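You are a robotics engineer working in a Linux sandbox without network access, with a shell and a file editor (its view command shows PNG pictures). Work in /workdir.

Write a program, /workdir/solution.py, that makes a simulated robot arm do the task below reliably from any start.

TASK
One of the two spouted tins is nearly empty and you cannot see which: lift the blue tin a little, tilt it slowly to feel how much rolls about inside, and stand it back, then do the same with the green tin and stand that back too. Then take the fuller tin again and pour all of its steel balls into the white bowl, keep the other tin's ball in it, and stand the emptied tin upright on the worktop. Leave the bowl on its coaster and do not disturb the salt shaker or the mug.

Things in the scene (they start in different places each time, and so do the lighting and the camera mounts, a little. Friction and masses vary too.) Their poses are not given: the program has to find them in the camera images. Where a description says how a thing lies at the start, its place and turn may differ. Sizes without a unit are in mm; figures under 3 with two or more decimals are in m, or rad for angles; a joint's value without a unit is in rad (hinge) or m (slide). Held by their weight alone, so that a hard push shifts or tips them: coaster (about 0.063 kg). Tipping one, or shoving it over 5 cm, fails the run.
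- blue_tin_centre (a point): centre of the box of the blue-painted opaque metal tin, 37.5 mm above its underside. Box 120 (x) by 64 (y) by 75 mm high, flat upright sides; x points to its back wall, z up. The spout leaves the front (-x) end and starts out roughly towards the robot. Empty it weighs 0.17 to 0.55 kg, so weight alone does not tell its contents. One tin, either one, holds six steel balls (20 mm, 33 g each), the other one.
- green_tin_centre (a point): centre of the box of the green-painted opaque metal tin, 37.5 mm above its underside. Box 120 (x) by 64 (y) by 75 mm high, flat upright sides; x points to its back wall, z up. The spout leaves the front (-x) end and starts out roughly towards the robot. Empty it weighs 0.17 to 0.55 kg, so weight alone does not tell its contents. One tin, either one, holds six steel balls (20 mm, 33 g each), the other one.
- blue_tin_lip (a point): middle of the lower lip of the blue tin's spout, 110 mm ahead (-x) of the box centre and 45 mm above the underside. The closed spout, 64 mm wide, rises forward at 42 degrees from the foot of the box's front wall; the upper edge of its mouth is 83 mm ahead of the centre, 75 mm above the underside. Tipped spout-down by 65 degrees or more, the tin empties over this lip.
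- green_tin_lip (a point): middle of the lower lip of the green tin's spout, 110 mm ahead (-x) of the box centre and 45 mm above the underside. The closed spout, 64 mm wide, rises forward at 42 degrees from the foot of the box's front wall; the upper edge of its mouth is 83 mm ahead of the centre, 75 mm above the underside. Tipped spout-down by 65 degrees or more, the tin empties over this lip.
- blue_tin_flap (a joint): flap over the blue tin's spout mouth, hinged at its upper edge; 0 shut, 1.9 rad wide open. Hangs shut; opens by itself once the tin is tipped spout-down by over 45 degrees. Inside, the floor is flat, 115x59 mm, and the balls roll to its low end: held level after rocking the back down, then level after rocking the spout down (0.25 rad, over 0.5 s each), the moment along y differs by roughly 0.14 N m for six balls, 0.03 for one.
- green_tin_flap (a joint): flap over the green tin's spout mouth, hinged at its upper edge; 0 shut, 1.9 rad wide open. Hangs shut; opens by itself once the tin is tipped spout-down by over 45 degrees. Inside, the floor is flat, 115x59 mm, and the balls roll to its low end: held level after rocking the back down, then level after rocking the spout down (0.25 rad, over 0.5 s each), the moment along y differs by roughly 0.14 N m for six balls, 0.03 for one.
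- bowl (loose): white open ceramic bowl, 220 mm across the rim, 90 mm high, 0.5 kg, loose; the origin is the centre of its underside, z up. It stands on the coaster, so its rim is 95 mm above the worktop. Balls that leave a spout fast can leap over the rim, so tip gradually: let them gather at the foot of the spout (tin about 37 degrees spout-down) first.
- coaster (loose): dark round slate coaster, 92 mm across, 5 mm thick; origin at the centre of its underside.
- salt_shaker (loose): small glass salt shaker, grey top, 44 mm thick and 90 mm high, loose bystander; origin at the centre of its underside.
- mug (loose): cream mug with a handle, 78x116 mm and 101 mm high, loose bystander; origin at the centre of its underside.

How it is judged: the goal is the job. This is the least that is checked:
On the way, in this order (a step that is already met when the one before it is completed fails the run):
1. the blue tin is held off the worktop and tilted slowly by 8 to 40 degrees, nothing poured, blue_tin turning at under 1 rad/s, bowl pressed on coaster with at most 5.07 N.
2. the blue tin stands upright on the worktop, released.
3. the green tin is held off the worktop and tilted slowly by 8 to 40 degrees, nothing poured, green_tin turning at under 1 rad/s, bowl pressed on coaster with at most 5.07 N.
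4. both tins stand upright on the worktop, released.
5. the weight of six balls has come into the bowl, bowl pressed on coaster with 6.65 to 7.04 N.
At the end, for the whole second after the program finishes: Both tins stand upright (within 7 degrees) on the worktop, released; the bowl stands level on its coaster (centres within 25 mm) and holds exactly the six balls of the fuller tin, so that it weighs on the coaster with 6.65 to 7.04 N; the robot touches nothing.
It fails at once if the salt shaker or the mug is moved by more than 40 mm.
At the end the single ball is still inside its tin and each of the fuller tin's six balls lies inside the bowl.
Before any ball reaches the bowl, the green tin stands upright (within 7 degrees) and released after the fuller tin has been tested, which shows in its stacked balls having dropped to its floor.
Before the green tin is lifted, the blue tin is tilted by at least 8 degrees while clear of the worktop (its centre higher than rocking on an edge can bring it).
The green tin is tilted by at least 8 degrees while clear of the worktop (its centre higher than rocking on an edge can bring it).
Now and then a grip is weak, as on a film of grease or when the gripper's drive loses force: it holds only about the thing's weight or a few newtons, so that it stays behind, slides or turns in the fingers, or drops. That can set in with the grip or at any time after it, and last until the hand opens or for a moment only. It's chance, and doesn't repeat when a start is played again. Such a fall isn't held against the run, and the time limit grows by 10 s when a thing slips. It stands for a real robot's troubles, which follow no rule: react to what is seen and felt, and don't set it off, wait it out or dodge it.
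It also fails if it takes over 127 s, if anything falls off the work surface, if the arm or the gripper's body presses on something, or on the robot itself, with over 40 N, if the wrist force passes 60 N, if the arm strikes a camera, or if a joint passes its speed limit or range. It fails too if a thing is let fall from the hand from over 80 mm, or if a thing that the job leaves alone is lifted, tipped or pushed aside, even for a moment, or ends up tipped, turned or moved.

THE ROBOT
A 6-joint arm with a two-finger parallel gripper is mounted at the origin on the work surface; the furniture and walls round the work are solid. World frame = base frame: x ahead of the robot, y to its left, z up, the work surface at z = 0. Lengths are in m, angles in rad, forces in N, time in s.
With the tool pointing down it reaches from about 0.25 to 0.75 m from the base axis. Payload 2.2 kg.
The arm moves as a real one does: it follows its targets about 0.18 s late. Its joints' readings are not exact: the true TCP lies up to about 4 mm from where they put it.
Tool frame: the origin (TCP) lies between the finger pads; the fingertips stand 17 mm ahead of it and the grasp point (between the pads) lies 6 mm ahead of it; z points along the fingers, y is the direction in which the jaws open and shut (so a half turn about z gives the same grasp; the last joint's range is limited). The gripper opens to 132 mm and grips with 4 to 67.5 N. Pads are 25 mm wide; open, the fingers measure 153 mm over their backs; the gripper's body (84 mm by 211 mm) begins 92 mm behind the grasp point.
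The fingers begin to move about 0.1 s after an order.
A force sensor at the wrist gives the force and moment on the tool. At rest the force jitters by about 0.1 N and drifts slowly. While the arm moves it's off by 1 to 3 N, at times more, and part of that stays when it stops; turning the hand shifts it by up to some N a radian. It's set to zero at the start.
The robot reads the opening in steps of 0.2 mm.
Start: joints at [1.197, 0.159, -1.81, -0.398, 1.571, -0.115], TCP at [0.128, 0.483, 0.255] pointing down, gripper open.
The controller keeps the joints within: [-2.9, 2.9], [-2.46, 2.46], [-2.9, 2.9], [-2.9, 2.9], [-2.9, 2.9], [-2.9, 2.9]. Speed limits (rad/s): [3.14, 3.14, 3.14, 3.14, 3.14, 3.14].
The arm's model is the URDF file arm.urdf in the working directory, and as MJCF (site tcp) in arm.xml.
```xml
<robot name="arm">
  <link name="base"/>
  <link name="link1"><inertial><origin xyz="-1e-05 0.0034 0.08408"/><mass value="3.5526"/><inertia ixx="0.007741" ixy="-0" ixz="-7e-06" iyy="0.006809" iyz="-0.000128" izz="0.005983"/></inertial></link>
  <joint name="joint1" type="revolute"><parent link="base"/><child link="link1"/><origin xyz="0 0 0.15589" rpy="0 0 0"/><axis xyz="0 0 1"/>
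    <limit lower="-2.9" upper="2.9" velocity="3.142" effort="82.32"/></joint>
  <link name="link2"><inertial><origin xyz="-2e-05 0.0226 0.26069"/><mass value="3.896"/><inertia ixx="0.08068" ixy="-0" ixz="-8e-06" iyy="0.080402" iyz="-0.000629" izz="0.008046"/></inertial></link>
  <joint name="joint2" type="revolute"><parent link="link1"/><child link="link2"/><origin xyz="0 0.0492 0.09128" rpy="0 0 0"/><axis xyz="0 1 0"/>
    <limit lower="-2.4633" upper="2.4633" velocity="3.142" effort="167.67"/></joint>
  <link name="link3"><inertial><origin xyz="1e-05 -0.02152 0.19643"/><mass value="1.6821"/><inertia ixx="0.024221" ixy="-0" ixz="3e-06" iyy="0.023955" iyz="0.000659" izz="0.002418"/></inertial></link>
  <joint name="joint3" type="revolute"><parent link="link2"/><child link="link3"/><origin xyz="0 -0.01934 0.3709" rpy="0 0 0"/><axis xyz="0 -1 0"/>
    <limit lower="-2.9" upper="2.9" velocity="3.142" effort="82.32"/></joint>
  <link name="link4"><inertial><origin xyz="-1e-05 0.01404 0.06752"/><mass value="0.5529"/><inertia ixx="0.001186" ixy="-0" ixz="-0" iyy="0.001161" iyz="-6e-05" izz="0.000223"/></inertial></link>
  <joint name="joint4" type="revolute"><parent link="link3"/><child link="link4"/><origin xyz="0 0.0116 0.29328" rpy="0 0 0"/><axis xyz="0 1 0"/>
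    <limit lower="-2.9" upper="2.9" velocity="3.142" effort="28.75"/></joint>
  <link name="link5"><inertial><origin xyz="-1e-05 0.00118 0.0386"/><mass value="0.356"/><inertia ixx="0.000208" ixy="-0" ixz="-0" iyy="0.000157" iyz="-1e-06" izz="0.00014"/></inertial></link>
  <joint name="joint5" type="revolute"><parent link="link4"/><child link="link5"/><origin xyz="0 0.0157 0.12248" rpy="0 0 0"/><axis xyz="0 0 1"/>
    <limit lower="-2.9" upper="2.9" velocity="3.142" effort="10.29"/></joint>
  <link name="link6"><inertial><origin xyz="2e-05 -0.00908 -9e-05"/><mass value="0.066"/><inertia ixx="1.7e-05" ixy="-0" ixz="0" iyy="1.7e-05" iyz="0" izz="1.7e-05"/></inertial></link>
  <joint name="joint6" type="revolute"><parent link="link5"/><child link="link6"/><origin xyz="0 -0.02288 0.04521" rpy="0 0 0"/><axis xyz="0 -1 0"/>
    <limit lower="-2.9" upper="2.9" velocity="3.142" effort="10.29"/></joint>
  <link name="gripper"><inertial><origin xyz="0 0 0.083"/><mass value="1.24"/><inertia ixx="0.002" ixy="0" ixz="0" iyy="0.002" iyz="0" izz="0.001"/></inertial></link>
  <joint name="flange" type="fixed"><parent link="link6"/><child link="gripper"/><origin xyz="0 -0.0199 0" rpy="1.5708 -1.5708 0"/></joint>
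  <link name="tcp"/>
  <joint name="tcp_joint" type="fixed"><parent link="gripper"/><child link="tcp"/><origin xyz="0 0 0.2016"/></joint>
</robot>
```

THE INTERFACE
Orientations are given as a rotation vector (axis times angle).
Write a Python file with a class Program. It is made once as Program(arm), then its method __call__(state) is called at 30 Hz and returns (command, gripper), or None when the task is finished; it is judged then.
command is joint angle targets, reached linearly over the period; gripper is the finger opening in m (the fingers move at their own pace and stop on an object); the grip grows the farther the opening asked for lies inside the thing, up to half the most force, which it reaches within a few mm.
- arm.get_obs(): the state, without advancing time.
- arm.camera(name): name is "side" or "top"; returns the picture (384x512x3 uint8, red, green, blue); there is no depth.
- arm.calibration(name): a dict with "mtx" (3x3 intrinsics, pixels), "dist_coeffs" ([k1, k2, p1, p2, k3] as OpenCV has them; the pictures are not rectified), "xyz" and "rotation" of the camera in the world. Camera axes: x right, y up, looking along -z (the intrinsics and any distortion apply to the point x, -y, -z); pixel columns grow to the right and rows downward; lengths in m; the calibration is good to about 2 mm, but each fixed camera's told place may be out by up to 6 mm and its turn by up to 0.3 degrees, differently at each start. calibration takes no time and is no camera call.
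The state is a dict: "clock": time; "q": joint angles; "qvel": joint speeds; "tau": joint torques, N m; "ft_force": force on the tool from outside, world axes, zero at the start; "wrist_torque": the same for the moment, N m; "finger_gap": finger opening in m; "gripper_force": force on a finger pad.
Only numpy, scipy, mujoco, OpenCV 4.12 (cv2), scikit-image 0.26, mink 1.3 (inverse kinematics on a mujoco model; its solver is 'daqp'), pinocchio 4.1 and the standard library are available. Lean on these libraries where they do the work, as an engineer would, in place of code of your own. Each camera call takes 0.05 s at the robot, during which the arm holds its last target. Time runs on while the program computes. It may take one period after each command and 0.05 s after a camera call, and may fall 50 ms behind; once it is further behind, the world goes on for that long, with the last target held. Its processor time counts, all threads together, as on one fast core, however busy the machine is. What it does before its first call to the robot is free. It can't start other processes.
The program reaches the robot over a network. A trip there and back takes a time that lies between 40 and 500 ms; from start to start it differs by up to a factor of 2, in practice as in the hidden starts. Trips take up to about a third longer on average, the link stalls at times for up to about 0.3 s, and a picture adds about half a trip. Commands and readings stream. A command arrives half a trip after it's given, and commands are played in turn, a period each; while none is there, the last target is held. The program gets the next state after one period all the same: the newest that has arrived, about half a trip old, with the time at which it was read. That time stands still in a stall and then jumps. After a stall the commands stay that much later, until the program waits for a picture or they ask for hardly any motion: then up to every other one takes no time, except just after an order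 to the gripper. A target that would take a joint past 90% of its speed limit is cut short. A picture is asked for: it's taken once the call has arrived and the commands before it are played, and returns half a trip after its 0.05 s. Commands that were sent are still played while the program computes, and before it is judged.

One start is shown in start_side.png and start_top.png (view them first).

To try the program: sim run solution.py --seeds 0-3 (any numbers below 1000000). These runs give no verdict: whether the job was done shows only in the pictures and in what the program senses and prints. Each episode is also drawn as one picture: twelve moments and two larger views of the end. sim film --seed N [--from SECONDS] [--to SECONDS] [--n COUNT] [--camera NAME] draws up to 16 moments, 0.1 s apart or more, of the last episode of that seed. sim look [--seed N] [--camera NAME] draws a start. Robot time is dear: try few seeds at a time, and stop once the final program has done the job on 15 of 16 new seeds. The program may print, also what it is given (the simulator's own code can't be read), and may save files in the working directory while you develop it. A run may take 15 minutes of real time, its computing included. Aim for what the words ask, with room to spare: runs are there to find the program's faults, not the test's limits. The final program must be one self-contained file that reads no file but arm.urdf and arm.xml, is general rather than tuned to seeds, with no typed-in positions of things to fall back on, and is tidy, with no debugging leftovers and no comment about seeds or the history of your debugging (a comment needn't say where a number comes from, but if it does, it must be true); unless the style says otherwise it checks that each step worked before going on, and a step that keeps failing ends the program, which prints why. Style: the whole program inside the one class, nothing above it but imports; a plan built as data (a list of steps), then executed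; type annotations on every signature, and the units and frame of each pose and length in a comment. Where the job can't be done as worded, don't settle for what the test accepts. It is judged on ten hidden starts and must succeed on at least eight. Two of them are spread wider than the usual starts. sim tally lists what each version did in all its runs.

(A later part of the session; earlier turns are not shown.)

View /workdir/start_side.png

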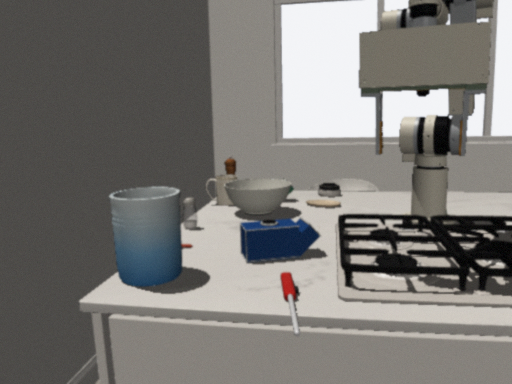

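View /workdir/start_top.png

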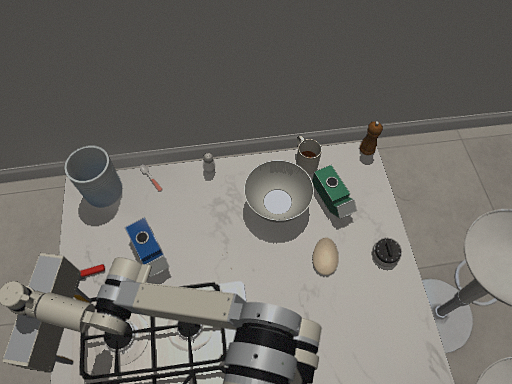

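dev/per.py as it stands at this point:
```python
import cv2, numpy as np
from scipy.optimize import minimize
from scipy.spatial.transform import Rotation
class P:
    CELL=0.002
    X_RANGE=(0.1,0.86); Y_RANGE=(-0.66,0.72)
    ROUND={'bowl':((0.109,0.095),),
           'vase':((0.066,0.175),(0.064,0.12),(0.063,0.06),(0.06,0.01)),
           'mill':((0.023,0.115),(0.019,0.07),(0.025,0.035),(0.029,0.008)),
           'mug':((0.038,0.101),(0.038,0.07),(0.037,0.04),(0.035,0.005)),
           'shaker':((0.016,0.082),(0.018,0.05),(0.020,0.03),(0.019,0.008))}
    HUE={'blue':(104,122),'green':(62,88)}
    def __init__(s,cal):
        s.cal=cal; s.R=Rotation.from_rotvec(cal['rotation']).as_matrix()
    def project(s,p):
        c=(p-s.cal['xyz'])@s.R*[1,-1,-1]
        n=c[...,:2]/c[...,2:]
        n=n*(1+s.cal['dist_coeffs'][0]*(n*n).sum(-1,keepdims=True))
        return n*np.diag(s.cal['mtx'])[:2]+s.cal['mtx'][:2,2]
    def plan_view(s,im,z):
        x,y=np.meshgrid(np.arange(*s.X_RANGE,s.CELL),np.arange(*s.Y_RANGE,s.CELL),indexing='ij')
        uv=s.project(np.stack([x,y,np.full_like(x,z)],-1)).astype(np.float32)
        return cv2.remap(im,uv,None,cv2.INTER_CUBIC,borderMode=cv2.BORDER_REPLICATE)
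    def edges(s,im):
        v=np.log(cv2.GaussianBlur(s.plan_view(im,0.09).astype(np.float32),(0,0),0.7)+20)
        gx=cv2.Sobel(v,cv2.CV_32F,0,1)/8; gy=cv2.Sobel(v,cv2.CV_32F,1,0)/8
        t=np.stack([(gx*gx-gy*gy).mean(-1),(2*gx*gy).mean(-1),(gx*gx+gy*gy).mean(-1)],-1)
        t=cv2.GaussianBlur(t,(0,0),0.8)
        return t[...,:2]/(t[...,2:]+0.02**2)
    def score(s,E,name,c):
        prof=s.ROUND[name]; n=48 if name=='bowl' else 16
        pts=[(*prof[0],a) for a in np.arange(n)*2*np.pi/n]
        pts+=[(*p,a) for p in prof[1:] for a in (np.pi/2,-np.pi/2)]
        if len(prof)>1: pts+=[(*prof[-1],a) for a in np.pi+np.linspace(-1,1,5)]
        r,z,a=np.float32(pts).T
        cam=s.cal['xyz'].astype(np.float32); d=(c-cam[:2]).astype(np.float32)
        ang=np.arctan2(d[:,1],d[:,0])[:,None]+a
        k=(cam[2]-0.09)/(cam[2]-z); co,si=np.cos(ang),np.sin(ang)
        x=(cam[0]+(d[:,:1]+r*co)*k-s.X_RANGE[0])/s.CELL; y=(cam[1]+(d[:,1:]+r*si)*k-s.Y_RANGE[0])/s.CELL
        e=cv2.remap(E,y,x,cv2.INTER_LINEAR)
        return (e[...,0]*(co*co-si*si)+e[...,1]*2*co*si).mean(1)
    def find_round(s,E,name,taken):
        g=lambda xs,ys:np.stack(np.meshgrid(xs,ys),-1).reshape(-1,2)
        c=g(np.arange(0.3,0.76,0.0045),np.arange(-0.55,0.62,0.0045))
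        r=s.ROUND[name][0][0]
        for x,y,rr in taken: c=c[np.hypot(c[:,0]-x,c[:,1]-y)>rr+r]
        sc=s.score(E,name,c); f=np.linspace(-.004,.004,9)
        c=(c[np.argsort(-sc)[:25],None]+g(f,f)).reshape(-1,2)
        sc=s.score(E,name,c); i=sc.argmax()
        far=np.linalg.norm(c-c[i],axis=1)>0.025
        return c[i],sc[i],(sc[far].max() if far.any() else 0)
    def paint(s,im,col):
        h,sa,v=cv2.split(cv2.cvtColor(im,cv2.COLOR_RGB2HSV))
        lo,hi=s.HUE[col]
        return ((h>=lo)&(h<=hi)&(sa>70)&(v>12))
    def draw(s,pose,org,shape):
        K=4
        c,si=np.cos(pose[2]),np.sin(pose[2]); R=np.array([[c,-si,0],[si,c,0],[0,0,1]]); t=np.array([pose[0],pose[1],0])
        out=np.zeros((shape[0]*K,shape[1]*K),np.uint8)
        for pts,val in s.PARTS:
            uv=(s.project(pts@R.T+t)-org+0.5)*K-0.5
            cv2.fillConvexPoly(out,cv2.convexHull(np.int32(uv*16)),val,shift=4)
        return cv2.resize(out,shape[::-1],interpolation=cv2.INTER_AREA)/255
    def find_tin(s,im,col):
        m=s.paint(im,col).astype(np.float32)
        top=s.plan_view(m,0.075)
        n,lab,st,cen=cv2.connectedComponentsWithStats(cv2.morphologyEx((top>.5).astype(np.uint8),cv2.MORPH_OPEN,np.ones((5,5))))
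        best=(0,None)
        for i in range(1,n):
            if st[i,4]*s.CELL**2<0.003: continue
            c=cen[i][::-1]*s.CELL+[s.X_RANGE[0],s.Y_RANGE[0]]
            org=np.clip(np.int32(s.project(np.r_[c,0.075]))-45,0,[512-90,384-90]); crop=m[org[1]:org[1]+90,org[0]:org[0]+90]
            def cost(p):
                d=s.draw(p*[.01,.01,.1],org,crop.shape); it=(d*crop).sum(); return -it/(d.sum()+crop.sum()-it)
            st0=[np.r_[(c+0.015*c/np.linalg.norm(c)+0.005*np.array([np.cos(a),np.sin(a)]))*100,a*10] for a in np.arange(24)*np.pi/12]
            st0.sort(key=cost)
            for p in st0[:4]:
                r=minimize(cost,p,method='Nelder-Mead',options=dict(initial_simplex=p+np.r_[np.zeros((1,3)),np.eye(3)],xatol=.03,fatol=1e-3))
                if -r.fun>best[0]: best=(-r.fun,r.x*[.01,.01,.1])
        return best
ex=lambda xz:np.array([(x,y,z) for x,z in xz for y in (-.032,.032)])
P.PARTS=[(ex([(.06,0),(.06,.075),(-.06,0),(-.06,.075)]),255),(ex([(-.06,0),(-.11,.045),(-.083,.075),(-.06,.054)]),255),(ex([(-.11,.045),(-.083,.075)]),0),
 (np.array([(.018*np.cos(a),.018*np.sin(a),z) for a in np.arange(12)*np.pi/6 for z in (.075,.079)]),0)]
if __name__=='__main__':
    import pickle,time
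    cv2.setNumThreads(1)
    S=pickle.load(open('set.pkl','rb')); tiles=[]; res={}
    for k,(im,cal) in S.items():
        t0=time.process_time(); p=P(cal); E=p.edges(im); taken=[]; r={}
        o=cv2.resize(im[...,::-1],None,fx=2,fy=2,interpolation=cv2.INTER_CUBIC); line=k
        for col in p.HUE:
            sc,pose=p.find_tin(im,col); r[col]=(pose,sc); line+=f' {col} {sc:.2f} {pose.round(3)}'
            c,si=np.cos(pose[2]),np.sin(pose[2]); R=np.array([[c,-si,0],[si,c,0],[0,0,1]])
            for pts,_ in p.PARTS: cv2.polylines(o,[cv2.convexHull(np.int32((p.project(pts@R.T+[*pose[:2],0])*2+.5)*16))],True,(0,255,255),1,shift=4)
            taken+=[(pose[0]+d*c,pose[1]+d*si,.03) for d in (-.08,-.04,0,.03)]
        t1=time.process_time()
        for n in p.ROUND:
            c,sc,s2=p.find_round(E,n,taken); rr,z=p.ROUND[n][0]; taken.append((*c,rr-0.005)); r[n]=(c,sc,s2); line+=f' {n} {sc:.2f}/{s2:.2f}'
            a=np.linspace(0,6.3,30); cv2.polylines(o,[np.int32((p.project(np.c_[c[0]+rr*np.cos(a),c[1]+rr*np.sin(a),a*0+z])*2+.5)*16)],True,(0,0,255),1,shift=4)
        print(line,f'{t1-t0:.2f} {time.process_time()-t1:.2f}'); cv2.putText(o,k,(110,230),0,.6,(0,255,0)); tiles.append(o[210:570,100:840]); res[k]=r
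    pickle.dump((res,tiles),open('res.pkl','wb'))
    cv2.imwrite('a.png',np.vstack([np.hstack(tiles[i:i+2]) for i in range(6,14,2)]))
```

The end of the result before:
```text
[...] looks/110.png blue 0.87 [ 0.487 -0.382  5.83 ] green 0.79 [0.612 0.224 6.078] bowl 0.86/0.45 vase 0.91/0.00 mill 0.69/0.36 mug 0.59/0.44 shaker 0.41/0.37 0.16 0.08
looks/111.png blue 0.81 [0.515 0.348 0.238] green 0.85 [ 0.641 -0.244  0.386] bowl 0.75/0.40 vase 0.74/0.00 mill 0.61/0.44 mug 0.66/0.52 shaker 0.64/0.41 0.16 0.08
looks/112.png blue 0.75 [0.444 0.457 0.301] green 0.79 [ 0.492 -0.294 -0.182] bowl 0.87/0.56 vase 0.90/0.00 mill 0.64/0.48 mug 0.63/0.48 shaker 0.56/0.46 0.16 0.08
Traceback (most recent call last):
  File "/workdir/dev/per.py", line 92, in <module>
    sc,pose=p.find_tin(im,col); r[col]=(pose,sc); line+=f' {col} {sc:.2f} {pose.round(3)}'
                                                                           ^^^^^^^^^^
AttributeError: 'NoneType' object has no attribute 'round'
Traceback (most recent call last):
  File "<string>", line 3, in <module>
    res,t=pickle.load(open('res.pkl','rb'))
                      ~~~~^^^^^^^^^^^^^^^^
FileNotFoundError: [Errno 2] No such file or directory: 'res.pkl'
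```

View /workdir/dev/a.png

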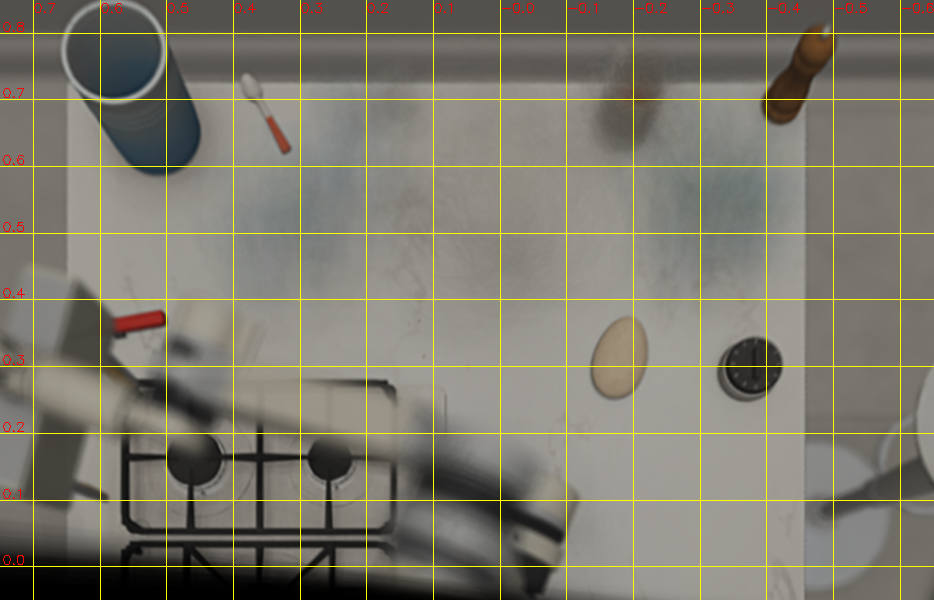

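```bash
cd /workdir/dev; cat > t.py <<'E'
from per import *
import pickle
S=pickle.load(open('set.pkl','rb')); rows=[]
for k in [100,102,105,112,113,115,116,121,151,174,179,192]:
    im,cal=S[f'looks/{k}.png']; f=im.astype(np.float32); w=np.median(f[170:280,100:380].reshape(-1,3),0); f=f*w.mean()/w
    R,G,B=f.transpose(2,0,1)
    b=(B-G-0.5*(G-R)*0)/(B+15); g=(G-np.maximum(R,B))/(G+15)
    b2=(B-G-.6*(G-R))/(B+15)
    v=lambda a:cv2.applyColorMap(np.uint8(np.clip(a*510,0,255)),cv2.COLORMAP_TURBO)
    rows.append(np.hstack([x[115:270,55:420] for x in (im[...,::-1],v(b),v(b2),v(g))]))
cv2.imwrite('a.png',np.vstack(rows))
E
python3 t.py
```

View /workdir/dev/a.png

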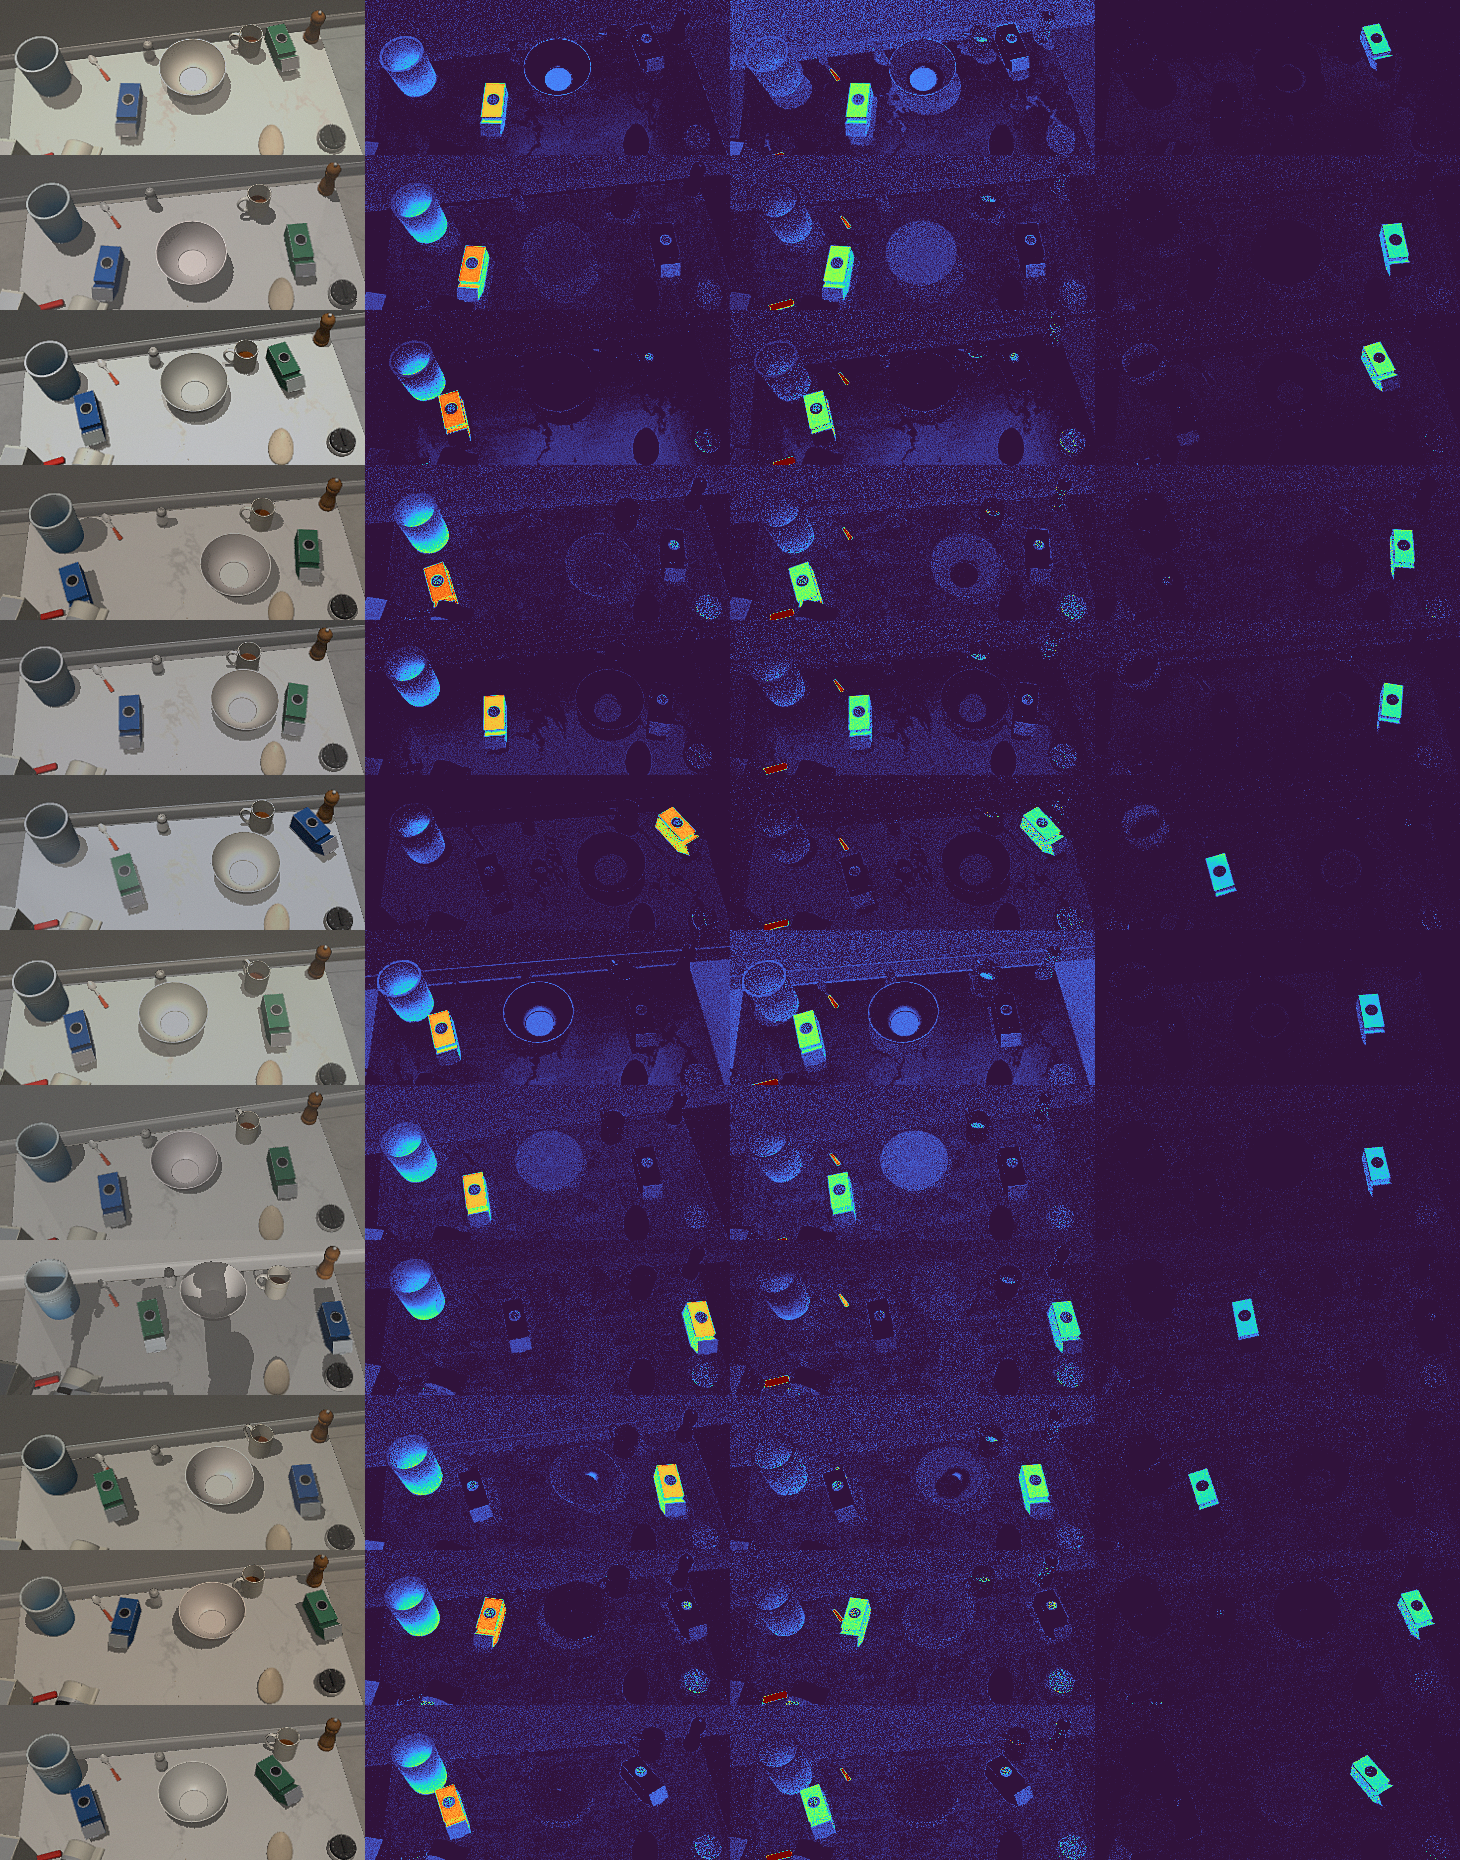

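```bash
cd /workdir/dev; python3 - <<'E'
s=open('per.py').read()
a=s.index("    def paint"); b=s.index("    def draw")
s=s[:a]+'''    def paint(s,im,col):
        f=im.astype(np.float32)
        x,y=np.meshgrid(np.linspace(0.3,0.7,20),np.linspace(-0.4,0.6,50))
        u,v=np.clip(s.project(np.stack([x,y,0*x],-1)).reshape(-1,2).astype(int),0,[511,383]).T
        w=np.median(f[v,u],0); r,g,b=cv2.split(f*(w.mean()/w))
        if col=='blue': return np.clip(((b-g-0.6*np.abs(g-r))/(b+15)-0.07)/0.06,0,1)
        return np.clip(((g-np.maximum(r,b))/(g+15)-0.03)/0.05,0,1)
'''+s[b:]
s=s.replace("        out=np.zeros((shape[0]*K,shape[1]*K),np.uint8)","        out=np.zeros((shape[0]*K,shape[1]*K,2),np.uint8)")
s=s.replace("it=(d*crop).sum(); return -it/(d.sum()+crop.sum()-it)","it=(d[...,0]*crop).sum(); return -it/((d[...,1]*(1-crop)).sum()+crop.sum())")
s=s.replace("(-.06,.075)]),255),","(-.06,.075)]),(255,90)),").replace("(-.06,.054)]),255),","(-.06,.054)]),(255,90)),(ex([(.06,.075),(-.06,.075)]),(255,255)),")
open('per.py','w').write(s)
E
cat > sum.py <<'E'
import pickle,numpy as np,cv2
res,t=pickle.load(open('res.pkl','rb')); bad=[]
for n in res['cap0']:
  a=np.array([r[n][0] for r in res.values()]); s=np.array([r[n][1] for r in res.values()])
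  if a.shape[1]==3: a[:,2]=(a[:,2]+np.pi)%(2*np.pi)-np.pi
  print(n,a.min(0).round(3),a.max(0).round(3),np.sort(s)[[0,1,2,5,10,60]].round(2),[list(res)[i] for i in np.argsort(s)[:4]]); bad+=list(np.argsort(s)[:{'shaker':6,'mug':2,'vase':0,'mill':1,'bowl':1}.get(n,3)])
cv2.imwrite('a.png',np.vstack([np.hstack([t[i] for i in bad[j:j+2]]) for j in range(0,8,2)]))
cv2.imwrite('b.png',np.vstack([np.hstack([t[i] for i in bad[j:j+2]]) for j in range(8,16,2)]))
E
OMP_NUM_THREADS=1 python3 per.py > per.txt; tail -9 per.txt; python3 sum.py
```

View /workdir/dev/a.png

View /workdir/dev/b.png

```text
looks/160.png blue 0.86 [ 0.647 -0.284  0.114] green 0.90 [0.424 0.333 5.778] bowl 0.86/0.47 vase 0.92/0.00 mill 0.68/0.52 mug 0.70/0.39 shaker 0.70/0.42 0.24 0.09
looks/161.png blue 0.92 [ 0.57  -0.331 -0.113] green 0.91 [0.526 0.314 6.183] bowl 0.90/0.49 vase 0.93/0.00 mill 0.64/0.45 mug 0.66/0.54 shaker 0.65/0.52 0.21 0.08
looks/162.png blue 0.93 [ 0.571 -0.396  0.165] green 0.92 [0.594 0.171 6.08 ] bowl 0.86/0.47 vase 0.88/0.00 mill 0.60/0.40 mug 0.52/0.46 shaker 0.49/0.38 0.21 0.08
looks/163.png blue 0.93 [0.57  0.226 0.113] green 0.91 [ 0.486 -0.342  5.965] bowl 0.73/0.00 vase 0.92/0.00 mill 0.59/0.40 mug 0.63/0.38 shaker 0.65/0.52 0.21 0.09
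looks/164.png blue 0.88 [0.496 0.295 6.027] green 0.91 [ 0.537 -0.296  5.846] bowl 0.87/0.59 vase 0.90/0.00 mill 0.66/0.38 mug 0.61/0.53 shaker 0.52/0.45 0.20 0.08
looks/165.png blue 0.87 [0.51  0.38  0.211] green 0.86 [ 0.505 -0.257  0.228] bowl 0.86/0.50 vase 0.90/0.00 mill 0.66/0.46 mug 0.62/0.42 shaker 0.47/0.39 0.22 0.08
looks/166.png blue 0.93 [ 0.499 -0.369  5.935] green 0.90 [0.512 0.345 0.049] bowl 0.91/0.53 vase 0.92/0.00 mill 0.61/0.41 mug 0.69/0.55 shaker 0.69/0.45 0.21 0.09
looks/167.png blue 0.91 [0.461 0.287 6.05 ] green 0.90 [ 0.557 -0.317  0.48 ] bowl 0.88/0.00 vase 0.91/0.00 mill 0.68/0.47 mug 0.62/0.40 shaker 0.66/0.43 0.24 0.09
looks/168.png blue 0.92 [0.501 0.16  5.893] green 0.88 [ 0.527 -0.336  0.255] bowl 0.89/0.00 vase 0.91/0.00 mill 0.60/0.50 mug 0.78/0.50 shaker 0.62/0.40 0.22 0.09
Traceback (most recent call last):
  File "/workdir/dev/per.py", line 95, in <module>
    sc,pose=p.find_tin(im,col); r[col]=(pose,sc); line+=f' {col} {sc:.2f} {pose.round(3)}'
                                                                           ^^^^^^^^^^
AttributeError: 'NoneType' object has no attribute 'round'
Traceback (most recent call last):
  File "/workdir/dev/sum.py", line 2, in <module>
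    res,t=pickle.load(open('res.pkl','rb')); bad=[]
                      ~~~~^^^^^^^^^^^^^^^^
FileNotFoundError: [Errno 2] No such file or directory: 'res.pkl'
```

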